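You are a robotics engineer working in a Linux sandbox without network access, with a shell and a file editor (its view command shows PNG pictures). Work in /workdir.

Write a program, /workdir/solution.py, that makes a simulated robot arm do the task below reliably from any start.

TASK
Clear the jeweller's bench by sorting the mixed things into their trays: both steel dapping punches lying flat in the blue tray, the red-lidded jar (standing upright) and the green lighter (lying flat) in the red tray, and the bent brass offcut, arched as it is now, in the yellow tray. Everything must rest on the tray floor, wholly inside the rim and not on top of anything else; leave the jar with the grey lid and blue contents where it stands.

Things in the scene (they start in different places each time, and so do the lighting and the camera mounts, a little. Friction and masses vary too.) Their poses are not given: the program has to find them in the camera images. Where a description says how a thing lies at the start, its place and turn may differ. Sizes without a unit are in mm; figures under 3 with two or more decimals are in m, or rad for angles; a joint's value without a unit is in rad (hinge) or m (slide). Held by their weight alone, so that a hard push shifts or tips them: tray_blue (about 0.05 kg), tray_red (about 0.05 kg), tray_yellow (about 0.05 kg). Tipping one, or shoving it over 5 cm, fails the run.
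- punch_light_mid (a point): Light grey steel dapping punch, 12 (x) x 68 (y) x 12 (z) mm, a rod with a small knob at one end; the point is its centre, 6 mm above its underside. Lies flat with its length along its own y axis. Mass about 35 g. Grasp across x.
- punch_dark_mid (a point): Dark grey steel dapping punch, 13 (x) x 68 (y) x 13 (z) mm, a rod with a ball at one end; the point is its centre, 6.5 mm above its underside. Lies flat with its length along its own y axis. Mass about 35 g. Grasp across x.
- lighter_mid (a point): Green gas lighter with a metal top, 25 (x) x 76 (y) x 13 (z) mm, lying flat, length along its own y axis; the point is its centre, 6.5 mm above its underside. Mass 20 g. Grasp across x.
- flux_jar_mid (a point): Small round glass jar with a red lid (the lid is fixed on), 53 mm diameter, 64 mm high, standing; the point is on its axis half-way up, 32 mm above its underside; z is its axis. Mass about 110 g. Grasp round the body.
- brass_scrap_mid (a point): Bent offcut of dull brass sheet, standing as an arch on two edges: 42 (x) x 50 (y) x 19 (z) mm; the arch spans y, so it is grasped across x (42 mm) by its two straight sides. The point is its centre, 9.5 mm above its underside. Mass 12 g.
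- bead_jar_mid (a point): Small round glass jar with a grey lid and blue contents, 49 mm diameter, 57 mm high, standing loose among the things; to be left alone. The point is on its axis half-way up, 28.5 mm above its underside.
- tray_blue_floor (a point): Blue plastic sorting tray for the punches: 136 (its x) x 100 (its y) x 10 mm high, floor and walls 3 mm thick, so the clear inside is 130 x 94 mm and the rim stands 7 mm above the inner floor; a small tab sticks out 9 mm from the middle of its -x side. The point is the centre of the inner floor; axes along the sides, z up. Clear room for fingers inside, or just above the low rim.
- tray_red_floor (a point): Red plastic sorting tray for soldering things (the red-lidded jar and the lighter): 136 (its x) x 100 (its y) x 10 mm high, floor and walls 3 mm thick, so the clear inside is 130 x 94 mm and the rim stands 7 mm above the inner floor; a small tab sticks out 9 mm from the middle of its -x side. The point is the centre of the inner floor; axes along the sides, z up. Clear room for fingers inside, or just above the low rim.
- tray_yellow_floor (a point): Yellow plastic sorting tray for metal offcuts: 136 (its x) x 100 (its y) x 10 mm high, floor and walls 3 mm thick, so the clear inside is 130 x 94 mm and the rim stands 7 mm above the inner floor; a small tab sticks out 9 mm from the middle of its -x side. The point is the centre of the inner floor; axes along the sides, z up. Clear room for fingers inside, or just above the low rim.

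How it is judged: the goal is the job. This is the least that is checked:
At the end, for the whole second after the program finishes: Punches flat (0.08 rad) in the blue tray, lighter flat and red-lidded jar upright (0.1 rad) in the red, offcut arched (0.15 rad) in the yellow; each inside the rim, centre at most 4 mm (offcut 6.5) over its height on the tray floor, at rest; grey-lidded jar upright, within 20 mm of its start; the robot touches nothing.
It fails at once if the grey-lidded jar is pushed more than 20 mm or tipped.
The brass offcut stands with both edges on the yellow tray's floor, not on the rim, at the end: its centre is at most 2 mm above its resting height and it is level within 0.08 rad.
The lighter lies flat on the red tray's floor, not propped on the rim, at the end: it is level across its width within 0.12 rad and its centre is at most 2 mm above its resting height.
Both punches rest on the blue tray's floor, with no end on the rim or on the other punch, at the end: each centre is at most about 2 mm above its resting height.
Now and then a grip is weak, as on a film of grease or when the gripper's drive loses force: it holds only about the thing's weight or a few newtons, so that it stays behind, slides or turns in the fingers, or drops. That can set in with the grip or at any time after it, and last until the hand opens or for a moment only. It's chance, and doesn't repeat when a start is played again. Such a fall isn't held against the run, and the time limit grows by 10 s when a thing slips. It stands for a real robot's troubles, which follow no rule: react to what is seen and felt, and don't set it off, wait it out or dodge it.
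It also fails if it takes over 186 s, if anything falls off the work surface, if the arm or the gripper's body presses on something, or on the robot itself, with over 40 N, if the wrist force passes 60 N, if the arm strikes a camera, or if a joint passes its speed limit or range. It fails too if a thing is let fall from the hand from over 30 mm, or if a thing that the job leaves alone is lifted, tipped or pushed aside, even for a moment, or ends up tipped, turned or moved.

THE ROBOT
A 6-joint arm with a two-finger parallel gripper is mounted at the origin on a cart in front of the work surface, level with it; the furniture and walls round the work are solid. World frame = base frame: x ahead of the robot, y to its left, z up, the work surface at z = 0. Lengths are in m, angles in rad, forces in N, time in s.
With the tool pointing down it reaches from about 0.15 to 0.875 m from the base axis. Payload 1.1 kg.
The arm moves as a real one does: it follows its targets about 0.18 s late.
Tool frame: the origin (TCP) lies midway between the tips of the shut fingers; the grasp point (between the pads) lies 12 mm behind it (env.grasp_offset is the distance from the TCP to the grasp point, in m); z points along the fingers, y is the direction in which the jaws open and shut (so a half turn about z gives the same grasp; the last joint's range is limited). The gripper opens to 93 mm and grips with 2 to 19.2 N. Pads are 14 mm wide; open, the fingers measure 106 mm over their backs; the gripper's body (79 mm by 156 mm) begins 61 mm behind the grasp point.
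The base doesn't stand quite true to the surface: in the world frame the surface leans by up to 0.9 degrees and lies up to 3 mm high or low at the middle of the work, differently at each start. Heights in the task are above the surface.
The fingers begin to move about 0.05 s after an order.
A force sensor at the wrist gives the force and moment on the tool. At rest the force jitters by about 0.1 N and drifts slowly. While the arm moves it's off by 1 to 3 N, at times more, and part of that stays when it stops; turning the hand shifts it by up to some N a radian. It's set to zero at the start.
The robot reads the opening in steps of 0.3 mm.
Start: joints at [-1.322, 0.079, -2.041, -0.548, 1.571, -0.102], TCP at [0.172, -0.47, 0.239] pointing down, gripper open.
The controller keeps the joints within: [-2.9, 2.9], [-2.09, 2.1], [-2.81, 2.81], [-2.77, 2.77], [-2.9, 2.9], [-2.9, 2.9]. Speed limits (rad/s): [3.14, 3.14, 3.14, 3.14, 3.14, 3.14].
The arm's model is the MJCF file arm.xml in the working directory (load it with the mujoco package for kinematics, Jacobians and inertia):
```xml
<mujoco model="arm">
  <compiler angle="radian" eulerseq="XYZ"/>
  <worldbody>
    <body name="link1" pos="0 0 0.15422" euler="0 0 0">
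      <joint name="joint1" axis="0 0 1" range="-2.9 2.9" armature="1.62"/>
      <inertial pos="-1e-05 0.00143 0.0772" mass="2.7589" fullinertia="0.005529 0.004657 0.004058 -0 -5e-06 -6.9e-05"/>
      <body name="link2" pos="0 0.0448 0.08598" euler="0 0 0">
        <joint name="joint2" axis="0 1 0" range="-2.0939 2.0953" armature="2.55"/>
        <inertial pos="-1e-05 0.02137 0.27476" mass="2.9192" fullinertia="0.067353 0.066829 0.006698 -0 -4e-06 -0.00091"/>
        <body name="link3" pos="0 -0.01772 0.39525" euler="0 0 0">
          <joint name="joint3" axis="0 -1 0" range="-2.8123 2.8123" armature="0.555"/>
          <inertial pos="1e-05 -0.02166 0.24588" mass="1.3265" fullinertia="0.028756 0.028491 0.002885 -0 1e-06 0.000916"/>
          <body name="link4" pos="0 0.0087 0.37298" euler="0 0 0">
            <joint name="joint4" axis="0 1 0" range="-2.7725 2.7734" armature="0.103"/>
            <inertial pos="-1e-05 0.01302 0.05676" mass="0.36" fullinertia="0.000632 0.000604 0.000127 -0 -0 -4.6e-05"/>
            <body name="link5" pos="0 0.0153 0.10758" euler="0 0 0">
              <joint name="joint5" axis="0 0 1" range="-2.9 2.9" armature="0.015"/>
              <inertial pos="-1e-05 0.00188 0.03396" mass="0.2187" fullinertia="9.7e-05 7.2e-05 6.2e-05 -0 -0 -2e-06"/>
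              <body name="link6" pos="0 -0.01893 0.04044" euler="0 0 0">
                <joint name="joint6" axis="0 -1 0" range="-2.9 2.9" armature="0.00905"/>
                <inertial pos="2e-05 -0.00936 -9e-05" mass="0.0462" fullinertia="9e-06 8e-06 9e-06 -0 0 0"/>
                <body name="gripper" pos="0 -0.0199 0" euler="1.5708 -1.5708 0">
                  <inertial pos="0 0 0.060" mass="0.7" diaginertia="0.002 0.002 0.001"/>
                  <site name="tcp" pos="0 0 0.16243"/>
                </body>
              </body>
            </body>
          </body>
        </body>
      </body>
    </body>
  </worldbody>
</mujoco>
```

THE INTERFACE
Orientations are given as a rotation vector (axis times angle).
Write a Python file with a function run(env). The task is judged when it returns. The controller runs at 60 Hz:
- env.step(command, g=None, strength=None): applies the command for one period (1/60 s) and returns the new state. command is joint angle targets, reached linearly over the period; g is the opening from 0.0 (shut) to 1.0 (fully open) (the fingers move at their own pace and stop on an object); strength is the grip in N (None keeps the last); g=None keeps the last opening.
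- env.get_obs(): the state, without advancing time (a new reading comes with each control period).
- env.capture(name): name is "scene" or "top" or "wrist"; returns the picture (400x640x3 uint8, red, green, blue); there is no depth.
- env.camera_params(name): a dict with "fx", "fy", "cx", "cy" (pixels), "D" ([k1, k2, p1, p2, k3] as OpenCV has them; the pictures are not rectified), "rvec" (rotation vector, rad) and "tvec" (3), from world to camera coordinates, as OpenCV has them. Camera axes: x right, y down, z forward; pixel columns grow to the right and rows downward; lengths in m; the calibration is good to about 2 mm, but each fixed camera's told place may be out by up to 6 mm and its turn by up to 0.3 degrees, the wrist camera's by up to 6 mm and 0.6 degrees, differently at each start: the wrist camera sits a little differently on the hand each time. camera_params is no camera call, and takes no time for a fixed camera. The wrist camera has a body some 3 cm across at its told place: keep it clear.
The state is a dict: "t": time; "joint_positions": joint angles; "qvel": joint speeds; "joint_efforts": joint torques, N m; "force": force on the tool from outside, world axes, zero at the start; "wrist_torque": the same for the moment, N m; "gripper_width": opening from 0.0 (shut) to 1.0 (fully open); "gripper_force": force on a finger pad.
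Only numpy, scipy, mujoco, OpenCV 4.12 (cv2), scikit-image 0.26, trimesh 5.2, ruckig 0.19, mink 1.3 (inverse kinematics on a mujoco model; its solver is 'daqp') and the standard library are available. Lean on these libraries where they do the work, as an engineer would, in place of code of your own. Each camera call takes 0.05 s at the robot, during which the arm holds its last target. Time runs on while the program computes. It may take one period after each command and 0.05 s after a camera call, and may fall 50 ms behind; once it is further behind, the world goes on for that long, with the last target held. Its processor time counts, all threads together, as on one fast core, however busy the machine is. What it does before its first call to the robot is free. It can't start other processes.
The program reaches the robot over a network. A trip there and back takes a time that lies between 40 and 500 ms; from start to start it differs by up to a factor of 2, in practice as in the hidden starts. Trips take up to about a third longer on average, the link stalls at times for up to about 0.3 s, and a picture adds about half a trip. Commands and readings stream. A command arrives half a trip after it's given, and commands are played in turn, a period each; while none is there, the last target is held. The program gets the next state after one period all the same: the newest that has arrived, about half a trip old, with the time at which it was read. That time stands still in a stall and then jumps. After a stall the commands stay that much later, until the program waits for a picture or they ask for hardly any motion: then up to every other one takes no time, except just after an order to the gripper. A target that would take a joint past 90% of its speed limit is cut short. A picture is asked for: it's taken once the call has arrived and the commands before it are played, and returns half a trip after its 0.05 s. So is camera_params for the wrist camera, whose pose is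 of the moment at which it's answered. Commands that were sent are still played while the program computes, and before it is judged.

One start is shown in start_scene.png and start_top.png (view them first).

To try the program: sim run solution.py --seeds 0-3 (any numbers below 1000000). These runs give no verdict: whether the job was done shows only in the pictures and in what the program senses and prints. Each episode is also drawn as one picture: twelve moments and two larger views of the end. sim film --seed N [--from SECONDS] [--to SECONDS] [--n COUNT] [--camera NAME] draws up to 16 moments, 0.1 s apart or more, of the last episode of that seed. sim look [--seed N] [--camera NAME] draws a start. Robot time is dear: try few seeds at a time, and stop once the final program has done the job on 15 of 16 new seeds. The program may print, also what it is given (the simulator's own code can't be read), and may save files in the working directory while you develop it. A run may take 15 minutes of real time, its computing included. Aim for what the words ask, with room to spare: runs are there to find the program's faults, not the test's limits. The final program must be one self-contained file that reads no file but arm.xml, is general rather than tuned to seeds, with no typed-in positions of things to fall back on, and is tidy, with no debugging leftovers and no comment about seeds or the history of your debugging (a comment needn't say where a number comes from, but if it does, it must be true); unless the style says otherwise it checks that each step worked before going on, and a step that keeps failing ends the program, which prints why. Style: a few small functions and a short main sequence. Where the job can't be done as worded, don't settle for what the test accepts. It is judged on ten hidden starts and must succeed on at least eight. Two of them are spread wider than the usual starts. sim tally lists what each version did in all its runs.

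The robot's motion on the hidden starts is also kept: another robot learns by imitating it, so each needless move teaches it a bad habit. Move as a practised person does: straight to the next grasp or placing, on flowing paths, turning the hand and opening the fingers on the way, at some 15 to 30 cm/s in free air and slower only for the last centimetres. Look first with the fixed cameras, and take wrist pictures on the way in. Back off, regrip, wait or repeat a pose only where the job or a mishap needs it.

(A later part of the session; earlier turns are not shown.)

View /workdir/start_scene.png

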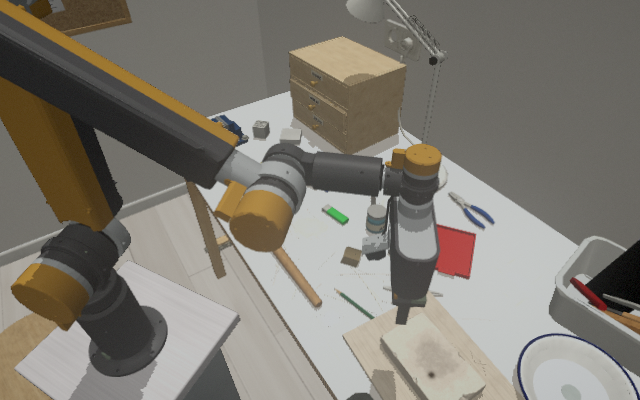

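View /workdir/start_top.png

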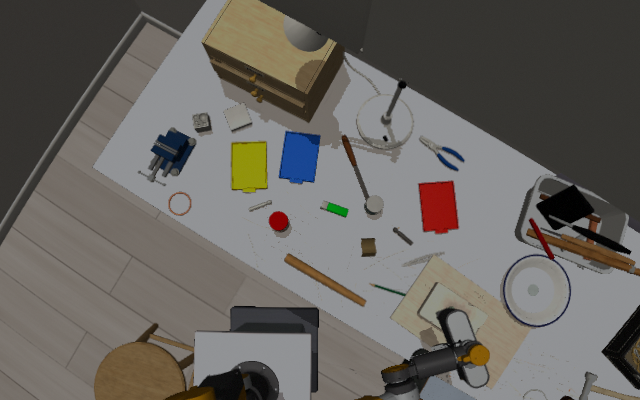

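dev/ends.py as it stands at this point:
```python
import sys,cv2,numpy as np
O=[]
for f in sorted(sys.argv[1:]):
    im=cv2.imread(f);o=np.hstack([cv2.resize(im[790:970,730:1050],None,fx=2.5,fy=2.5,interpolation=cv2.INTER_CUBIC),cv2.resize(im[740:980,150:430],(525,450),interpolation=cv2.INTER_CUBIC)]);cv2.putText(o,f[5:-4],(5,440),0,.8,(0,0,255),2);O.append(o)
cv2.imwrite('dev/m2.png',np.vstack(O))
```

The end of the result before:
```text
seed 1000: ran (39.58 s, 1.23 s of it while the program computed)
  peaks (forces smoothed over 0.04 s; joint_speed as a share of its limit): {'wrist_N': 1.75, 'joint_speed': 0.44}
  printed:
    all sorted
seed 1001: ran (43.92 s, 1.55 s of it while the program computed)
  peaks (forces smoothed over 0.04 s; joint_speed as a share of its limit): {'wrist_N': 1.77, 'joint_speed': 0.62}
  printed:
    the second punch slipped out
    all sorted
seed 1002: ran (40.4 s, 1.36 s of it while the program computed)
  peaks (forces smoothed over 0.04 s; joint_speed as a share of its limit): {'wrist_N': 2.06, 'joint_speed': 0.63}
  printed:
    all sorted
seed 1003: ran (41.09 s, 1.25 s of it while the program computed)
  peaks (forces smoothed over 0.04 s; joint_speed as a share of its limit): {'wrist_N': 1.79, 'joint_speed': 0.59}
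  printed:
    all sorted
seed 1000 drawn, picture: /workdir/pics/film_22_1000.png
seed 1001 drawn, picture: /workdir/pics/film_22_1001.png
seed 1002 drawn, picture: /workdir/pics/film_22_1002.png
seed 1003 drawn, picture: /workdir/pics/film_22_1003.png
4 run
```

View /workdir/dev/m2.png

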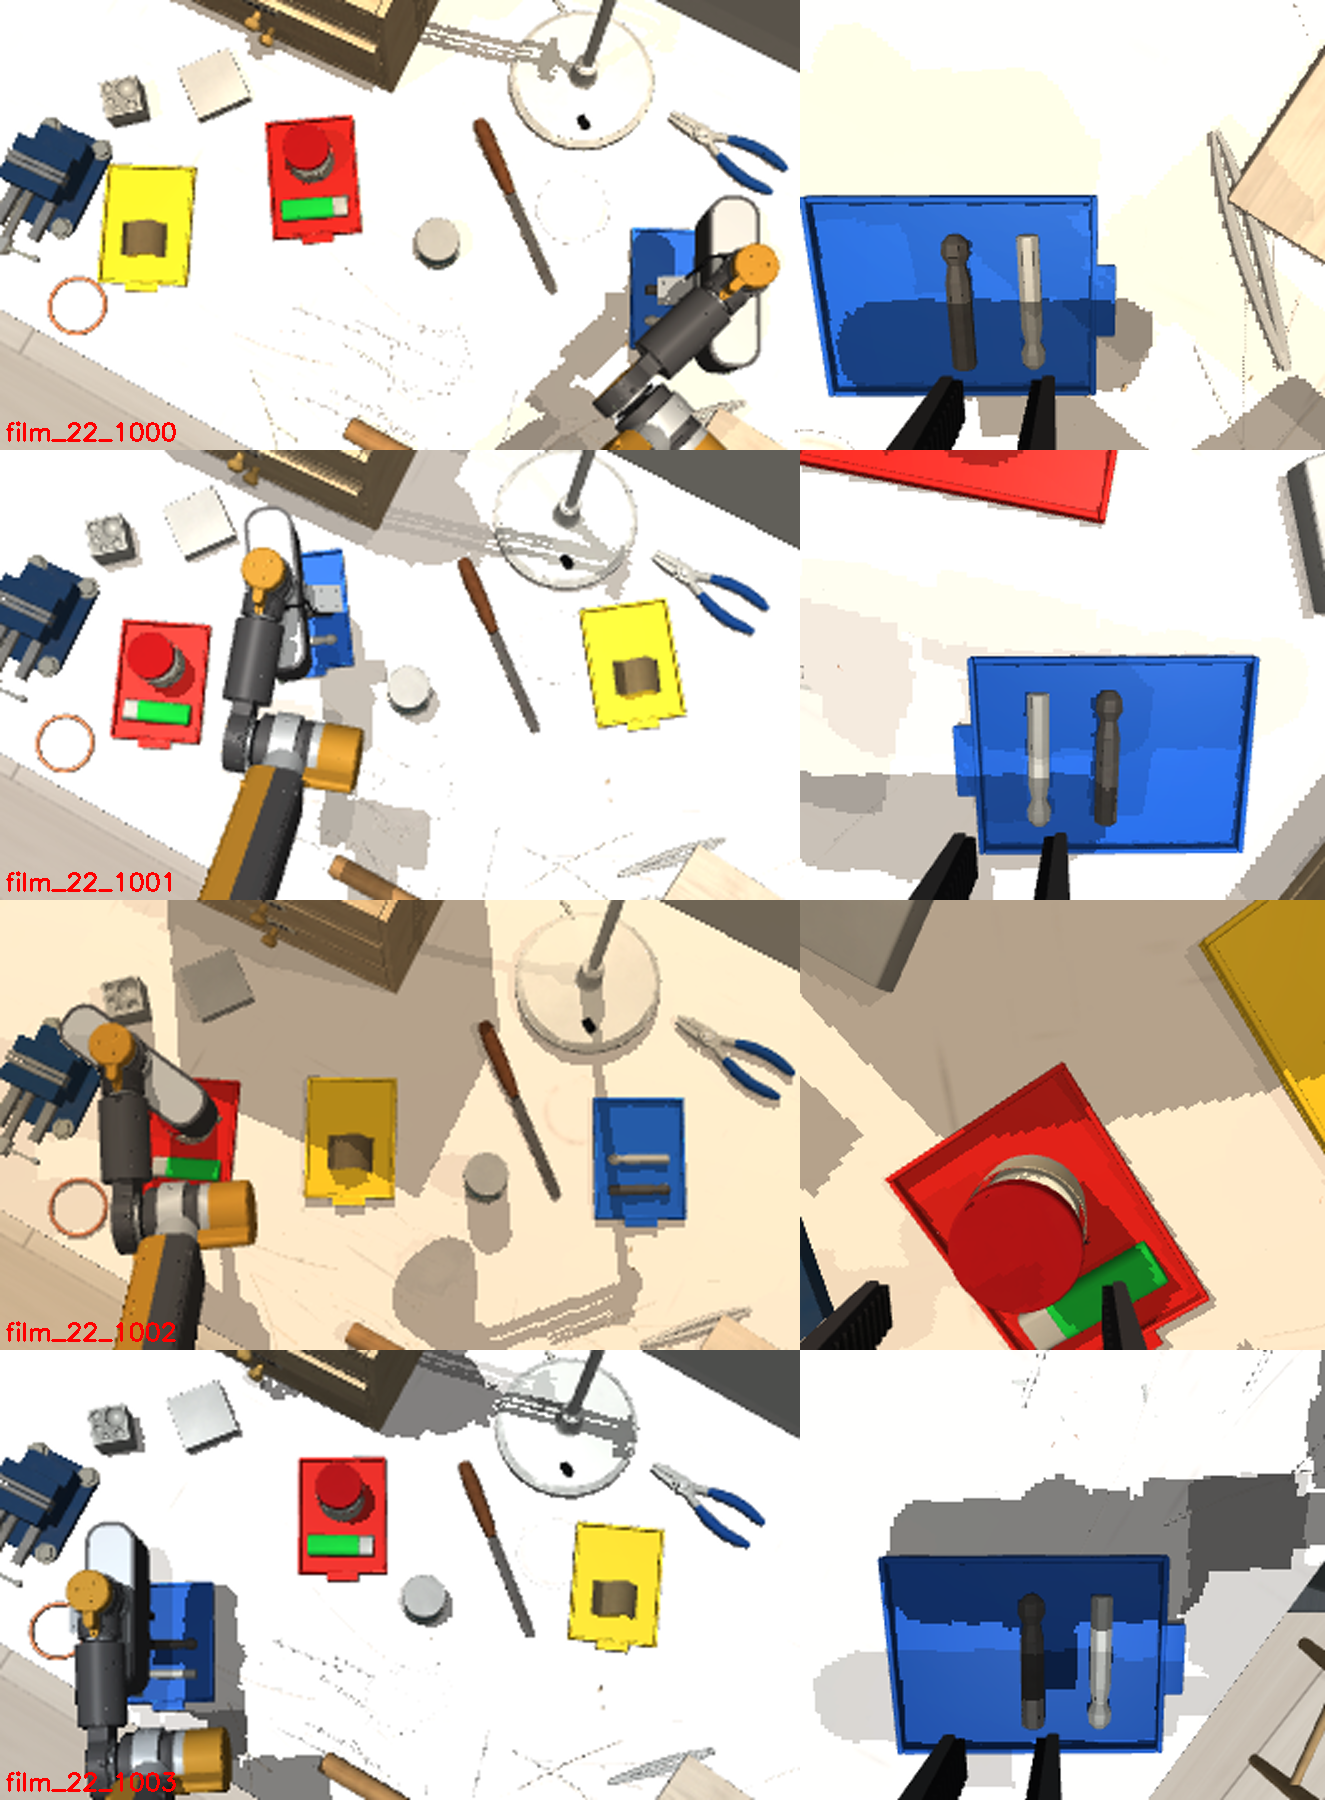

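```bash
cd /workdir; sim run solution.py --seeds 1004-1007 | grep -v drawn; python dev/ends.py pics/film_*_100[4-7].png; cp dev/m2.png dev/e1.png; sim run solution.py --seeds 1008-1011 | grep -v drawn; python dev/ends.py pics/film_*_100[89].png pics/film_*_101[01].png; cp dev/m2.png dev/e2.png
```

View /workdir/dev/e1.png

View /workdir/dev/e2.png

```text
seed 1004: ran (38.18 s, 1.26 s of it while the program computed)
  peaks (forces smoothed over 0.04 s; joint_speed as a share of its limit): {'wrist_N': 1.79, 'joint_speed': 0.6}
  printed:
    all sorted
seed 1005: ran (39.18 s, 1.19 s of it while the program computed)
  peaks (forces smoothed over 0.04 s; joint_speed as a share of its limit): {'wrist_N': 2.11, 'joint_speed': 0.66}
  printed:
    all sorted
seed 1006: ran (39.4 s, 1.11 s of it while the program computed)
  peaks (forces smoothed over 0.04 s; joint_speed as a share of its limit): {'wrist_N': 1.75, 'joint_speed': 0.55}
  printed:
    all sorted
seed 1007: ran (41.49 s, 1.15 s of it while the program computed)
  peaks (forces smoothed over 0.04 s; joint_speed as a share of its limit): {'wrist_N': 2.02, 'joint_speed': 0.56}
  printed:
    all sorted
4 run
seed 1008: ran (41.87 s, 1.17 s of it while the program computed)
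  peaks (forces smoothed over 0.04 s; joint_speed as a share of its limit): {'wrist_N': 1.54, 'joint_speed': 0.64}
  printed:
    all sorted
seed 1009: ran (39.82 s, 1.03 s of it while the program computed)
  peaks (forces smoothed over 0.04 s; joint_speed as a share of its limit): {'wrist_N': 1.86, 'joint_speed': 0.61}
  printed:
    all sorted
seed 1010: ran (39.75 s, 1.23 s of it while the program computed)
  peaks (forces smoothed over 0.04 s; joint_speed as a share of its limit): {'wrist_N': 2.15, 'joint_speed': 0.59}
  printed:
    all sorted
seed 1011: ran (40.12 s, 0.95 s of it while the program computed)
  peaks (forces smoothed over 0.04 s; joint_speed as a share of its limit): {'wrist_N': 1.69, 'joint_speed': 0.65}
  printed:
    all sorted
4 run
```

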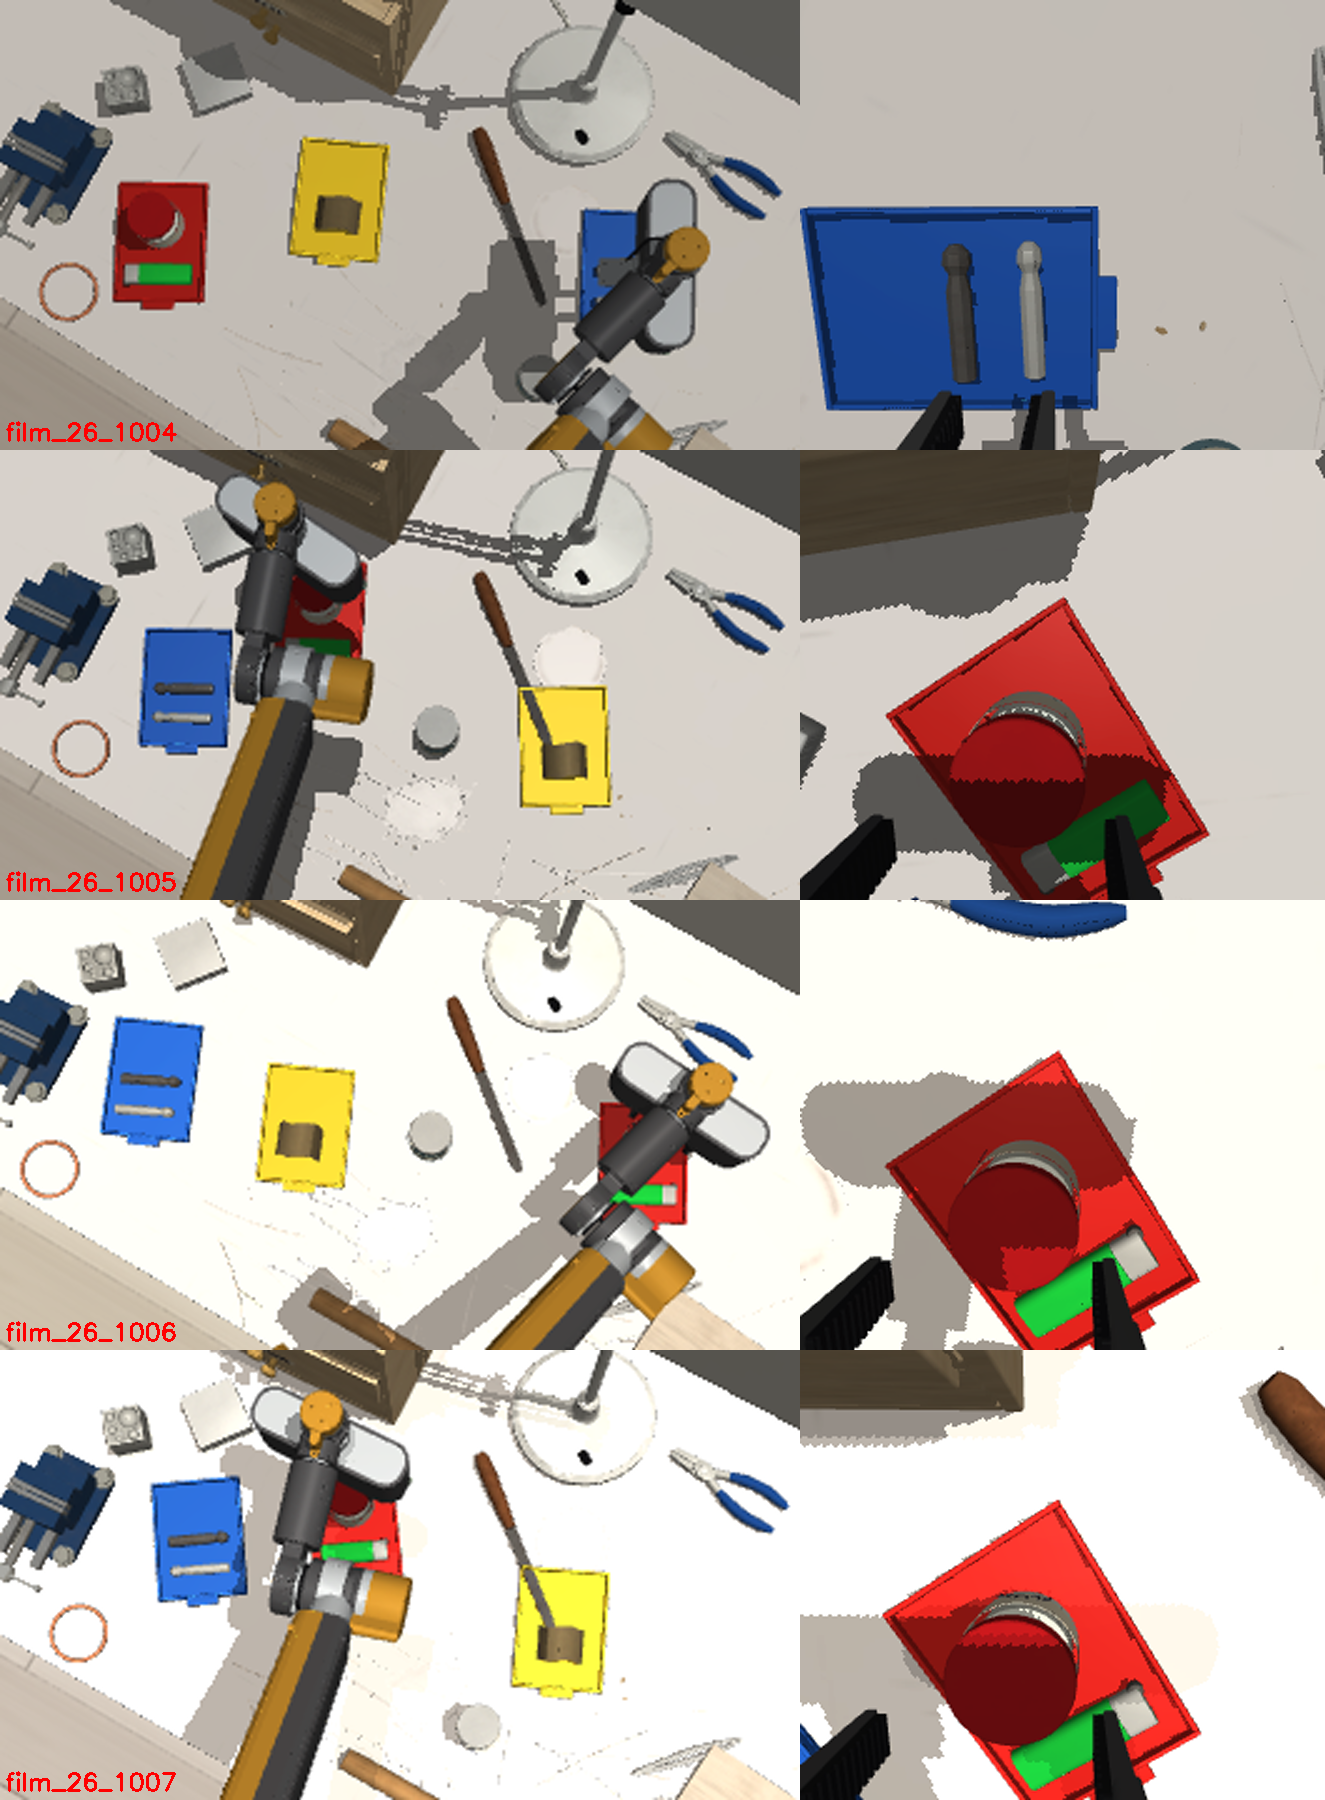

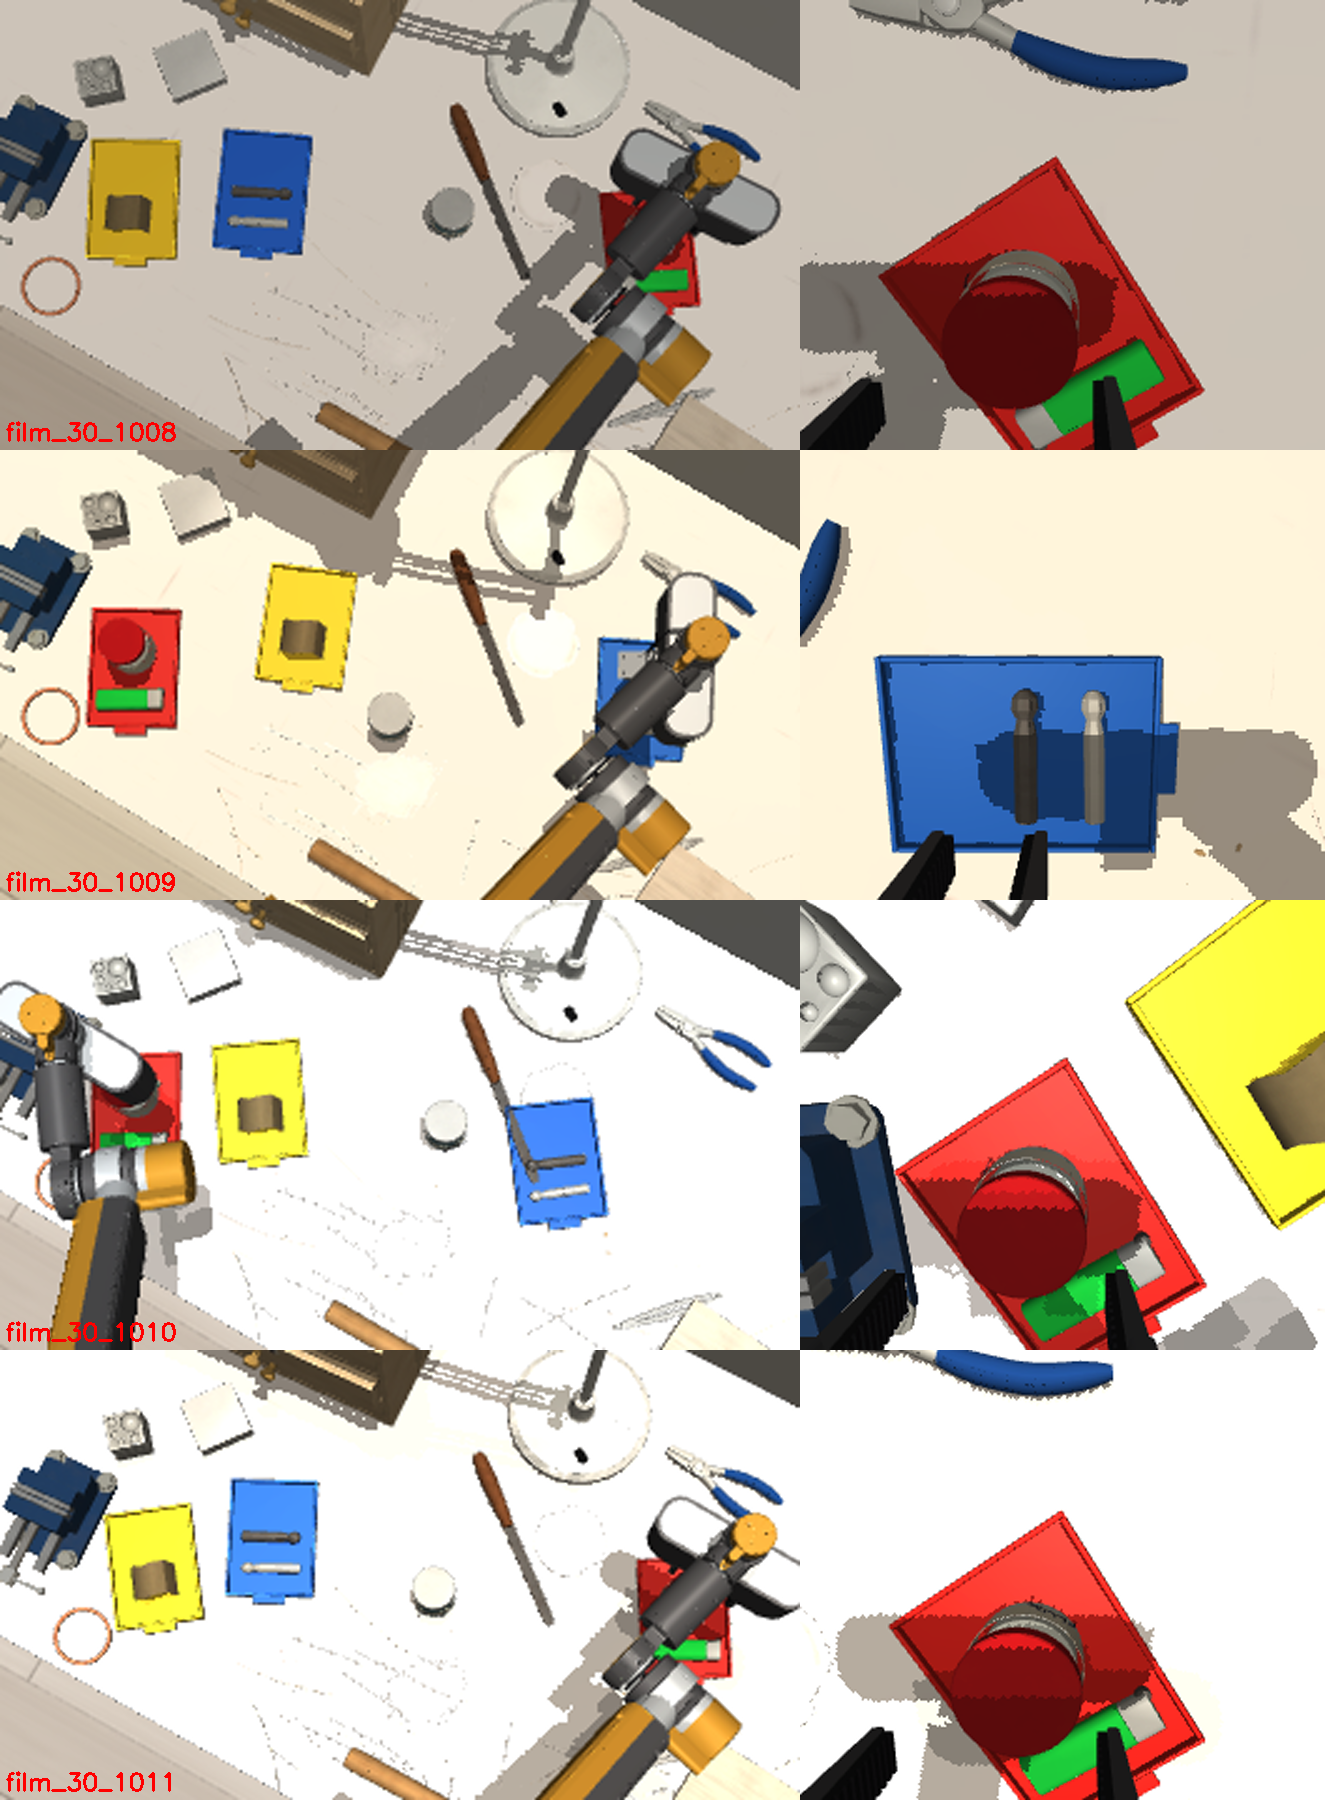

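```bash
cd /workdir; sim run solution.py --seeds 1012-1015 | grep -v drawn; python dev/ends.py pics/film_*_101[2-5].png; sim tally | tail -15
```

View /workdir/dev/m2.png

```text
seed 1012: ran (41.18 s, 1.06 s of it while the program computed)
  peaks (forces smoothed over 0.04 s; joint_speed as a share of its limit): {'wrist_N': 1.56, 'joint_speed': 0.61}
  printed:
    all sorted
seed 1013: ran (39.7 s, 1.02 s of it while the program computed)
  peaks (forces smoothed over 0.04 s; joint_speed as a share of its limit): {'wrist_N': 2.01, 'joint_speed': 0.51}
  printed:
    all sorted
seed 1014: ran (48.38 s, 1.6 s of it while the program computed)
  peaks (forces smoothed over 0.04 s; joint_speed as a share of its limit): {'wrist_N': 8.5, 'joint_speed': 0.49}
  printed:
    the second punch slipped out
    the second punch slipped out
    the second punch slipped out
    the second punch slipped out
    the second punch slipped out
    the second punch slipped out
    stopped: the second punch is still not in the blue tray
seed 1015: ran (43.49 s, 1.1 s of it while the program computed)
  peaks (forces smoothed over 0.04 s; joint_speed as a share of its limit): {'wrist_N': 1.73, 'joint_speed': 0.64}
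  printed:
    the second punch slipped out
    all sorted
4 run
version 1, dev/probe.py: 2 runs, on seeds 0-1; peak wrist force 0 N, highest fall 0 mm, largest shift of a thing to be left alone 0 mm
version 2, dev/probe2.py: 1 runs, on seeds 0; peak wrist force 29 N, highest fall 0 mm, largest shift of a thing to be left alone 0 mm
version 3, dev/try.py: 1 runs, on seeds 1; peak wrist force 18 N, highest fall 1 mm, largest shift of a thing to be left alone 0 mm
version 4, dev/try.py: 4 runs, on seeds 2-5; peak wrist force 22 N, highest fall 1 mm, largest shift of a thing to be left alone 0 mm
version 5, dev/try.py: 4 runs, on seeds 18,27,44,76; peak wrist force 6 N, highest fall 1 mm, largest shift of a thing to be left alone 0 mm
version 6, dev/try.py: 4 runs, on seeds 6-9; peak wrist force 61 N, highest fall 12 mm, largest shift of a thing to be left alone 3 mm
version 7, dev/try.py: 2 runs, on seeds 6-7; peak wrist force 61 N, highest fall 9 mm, largest shift of a thing to be left alone 0 mm
version 8, solution.py as it stands: 16 runs, on seeds 1000-1015; peak wrist force 8 N, highest fall 1 mm, largest shift of a thing to be left alone 0 mm
```

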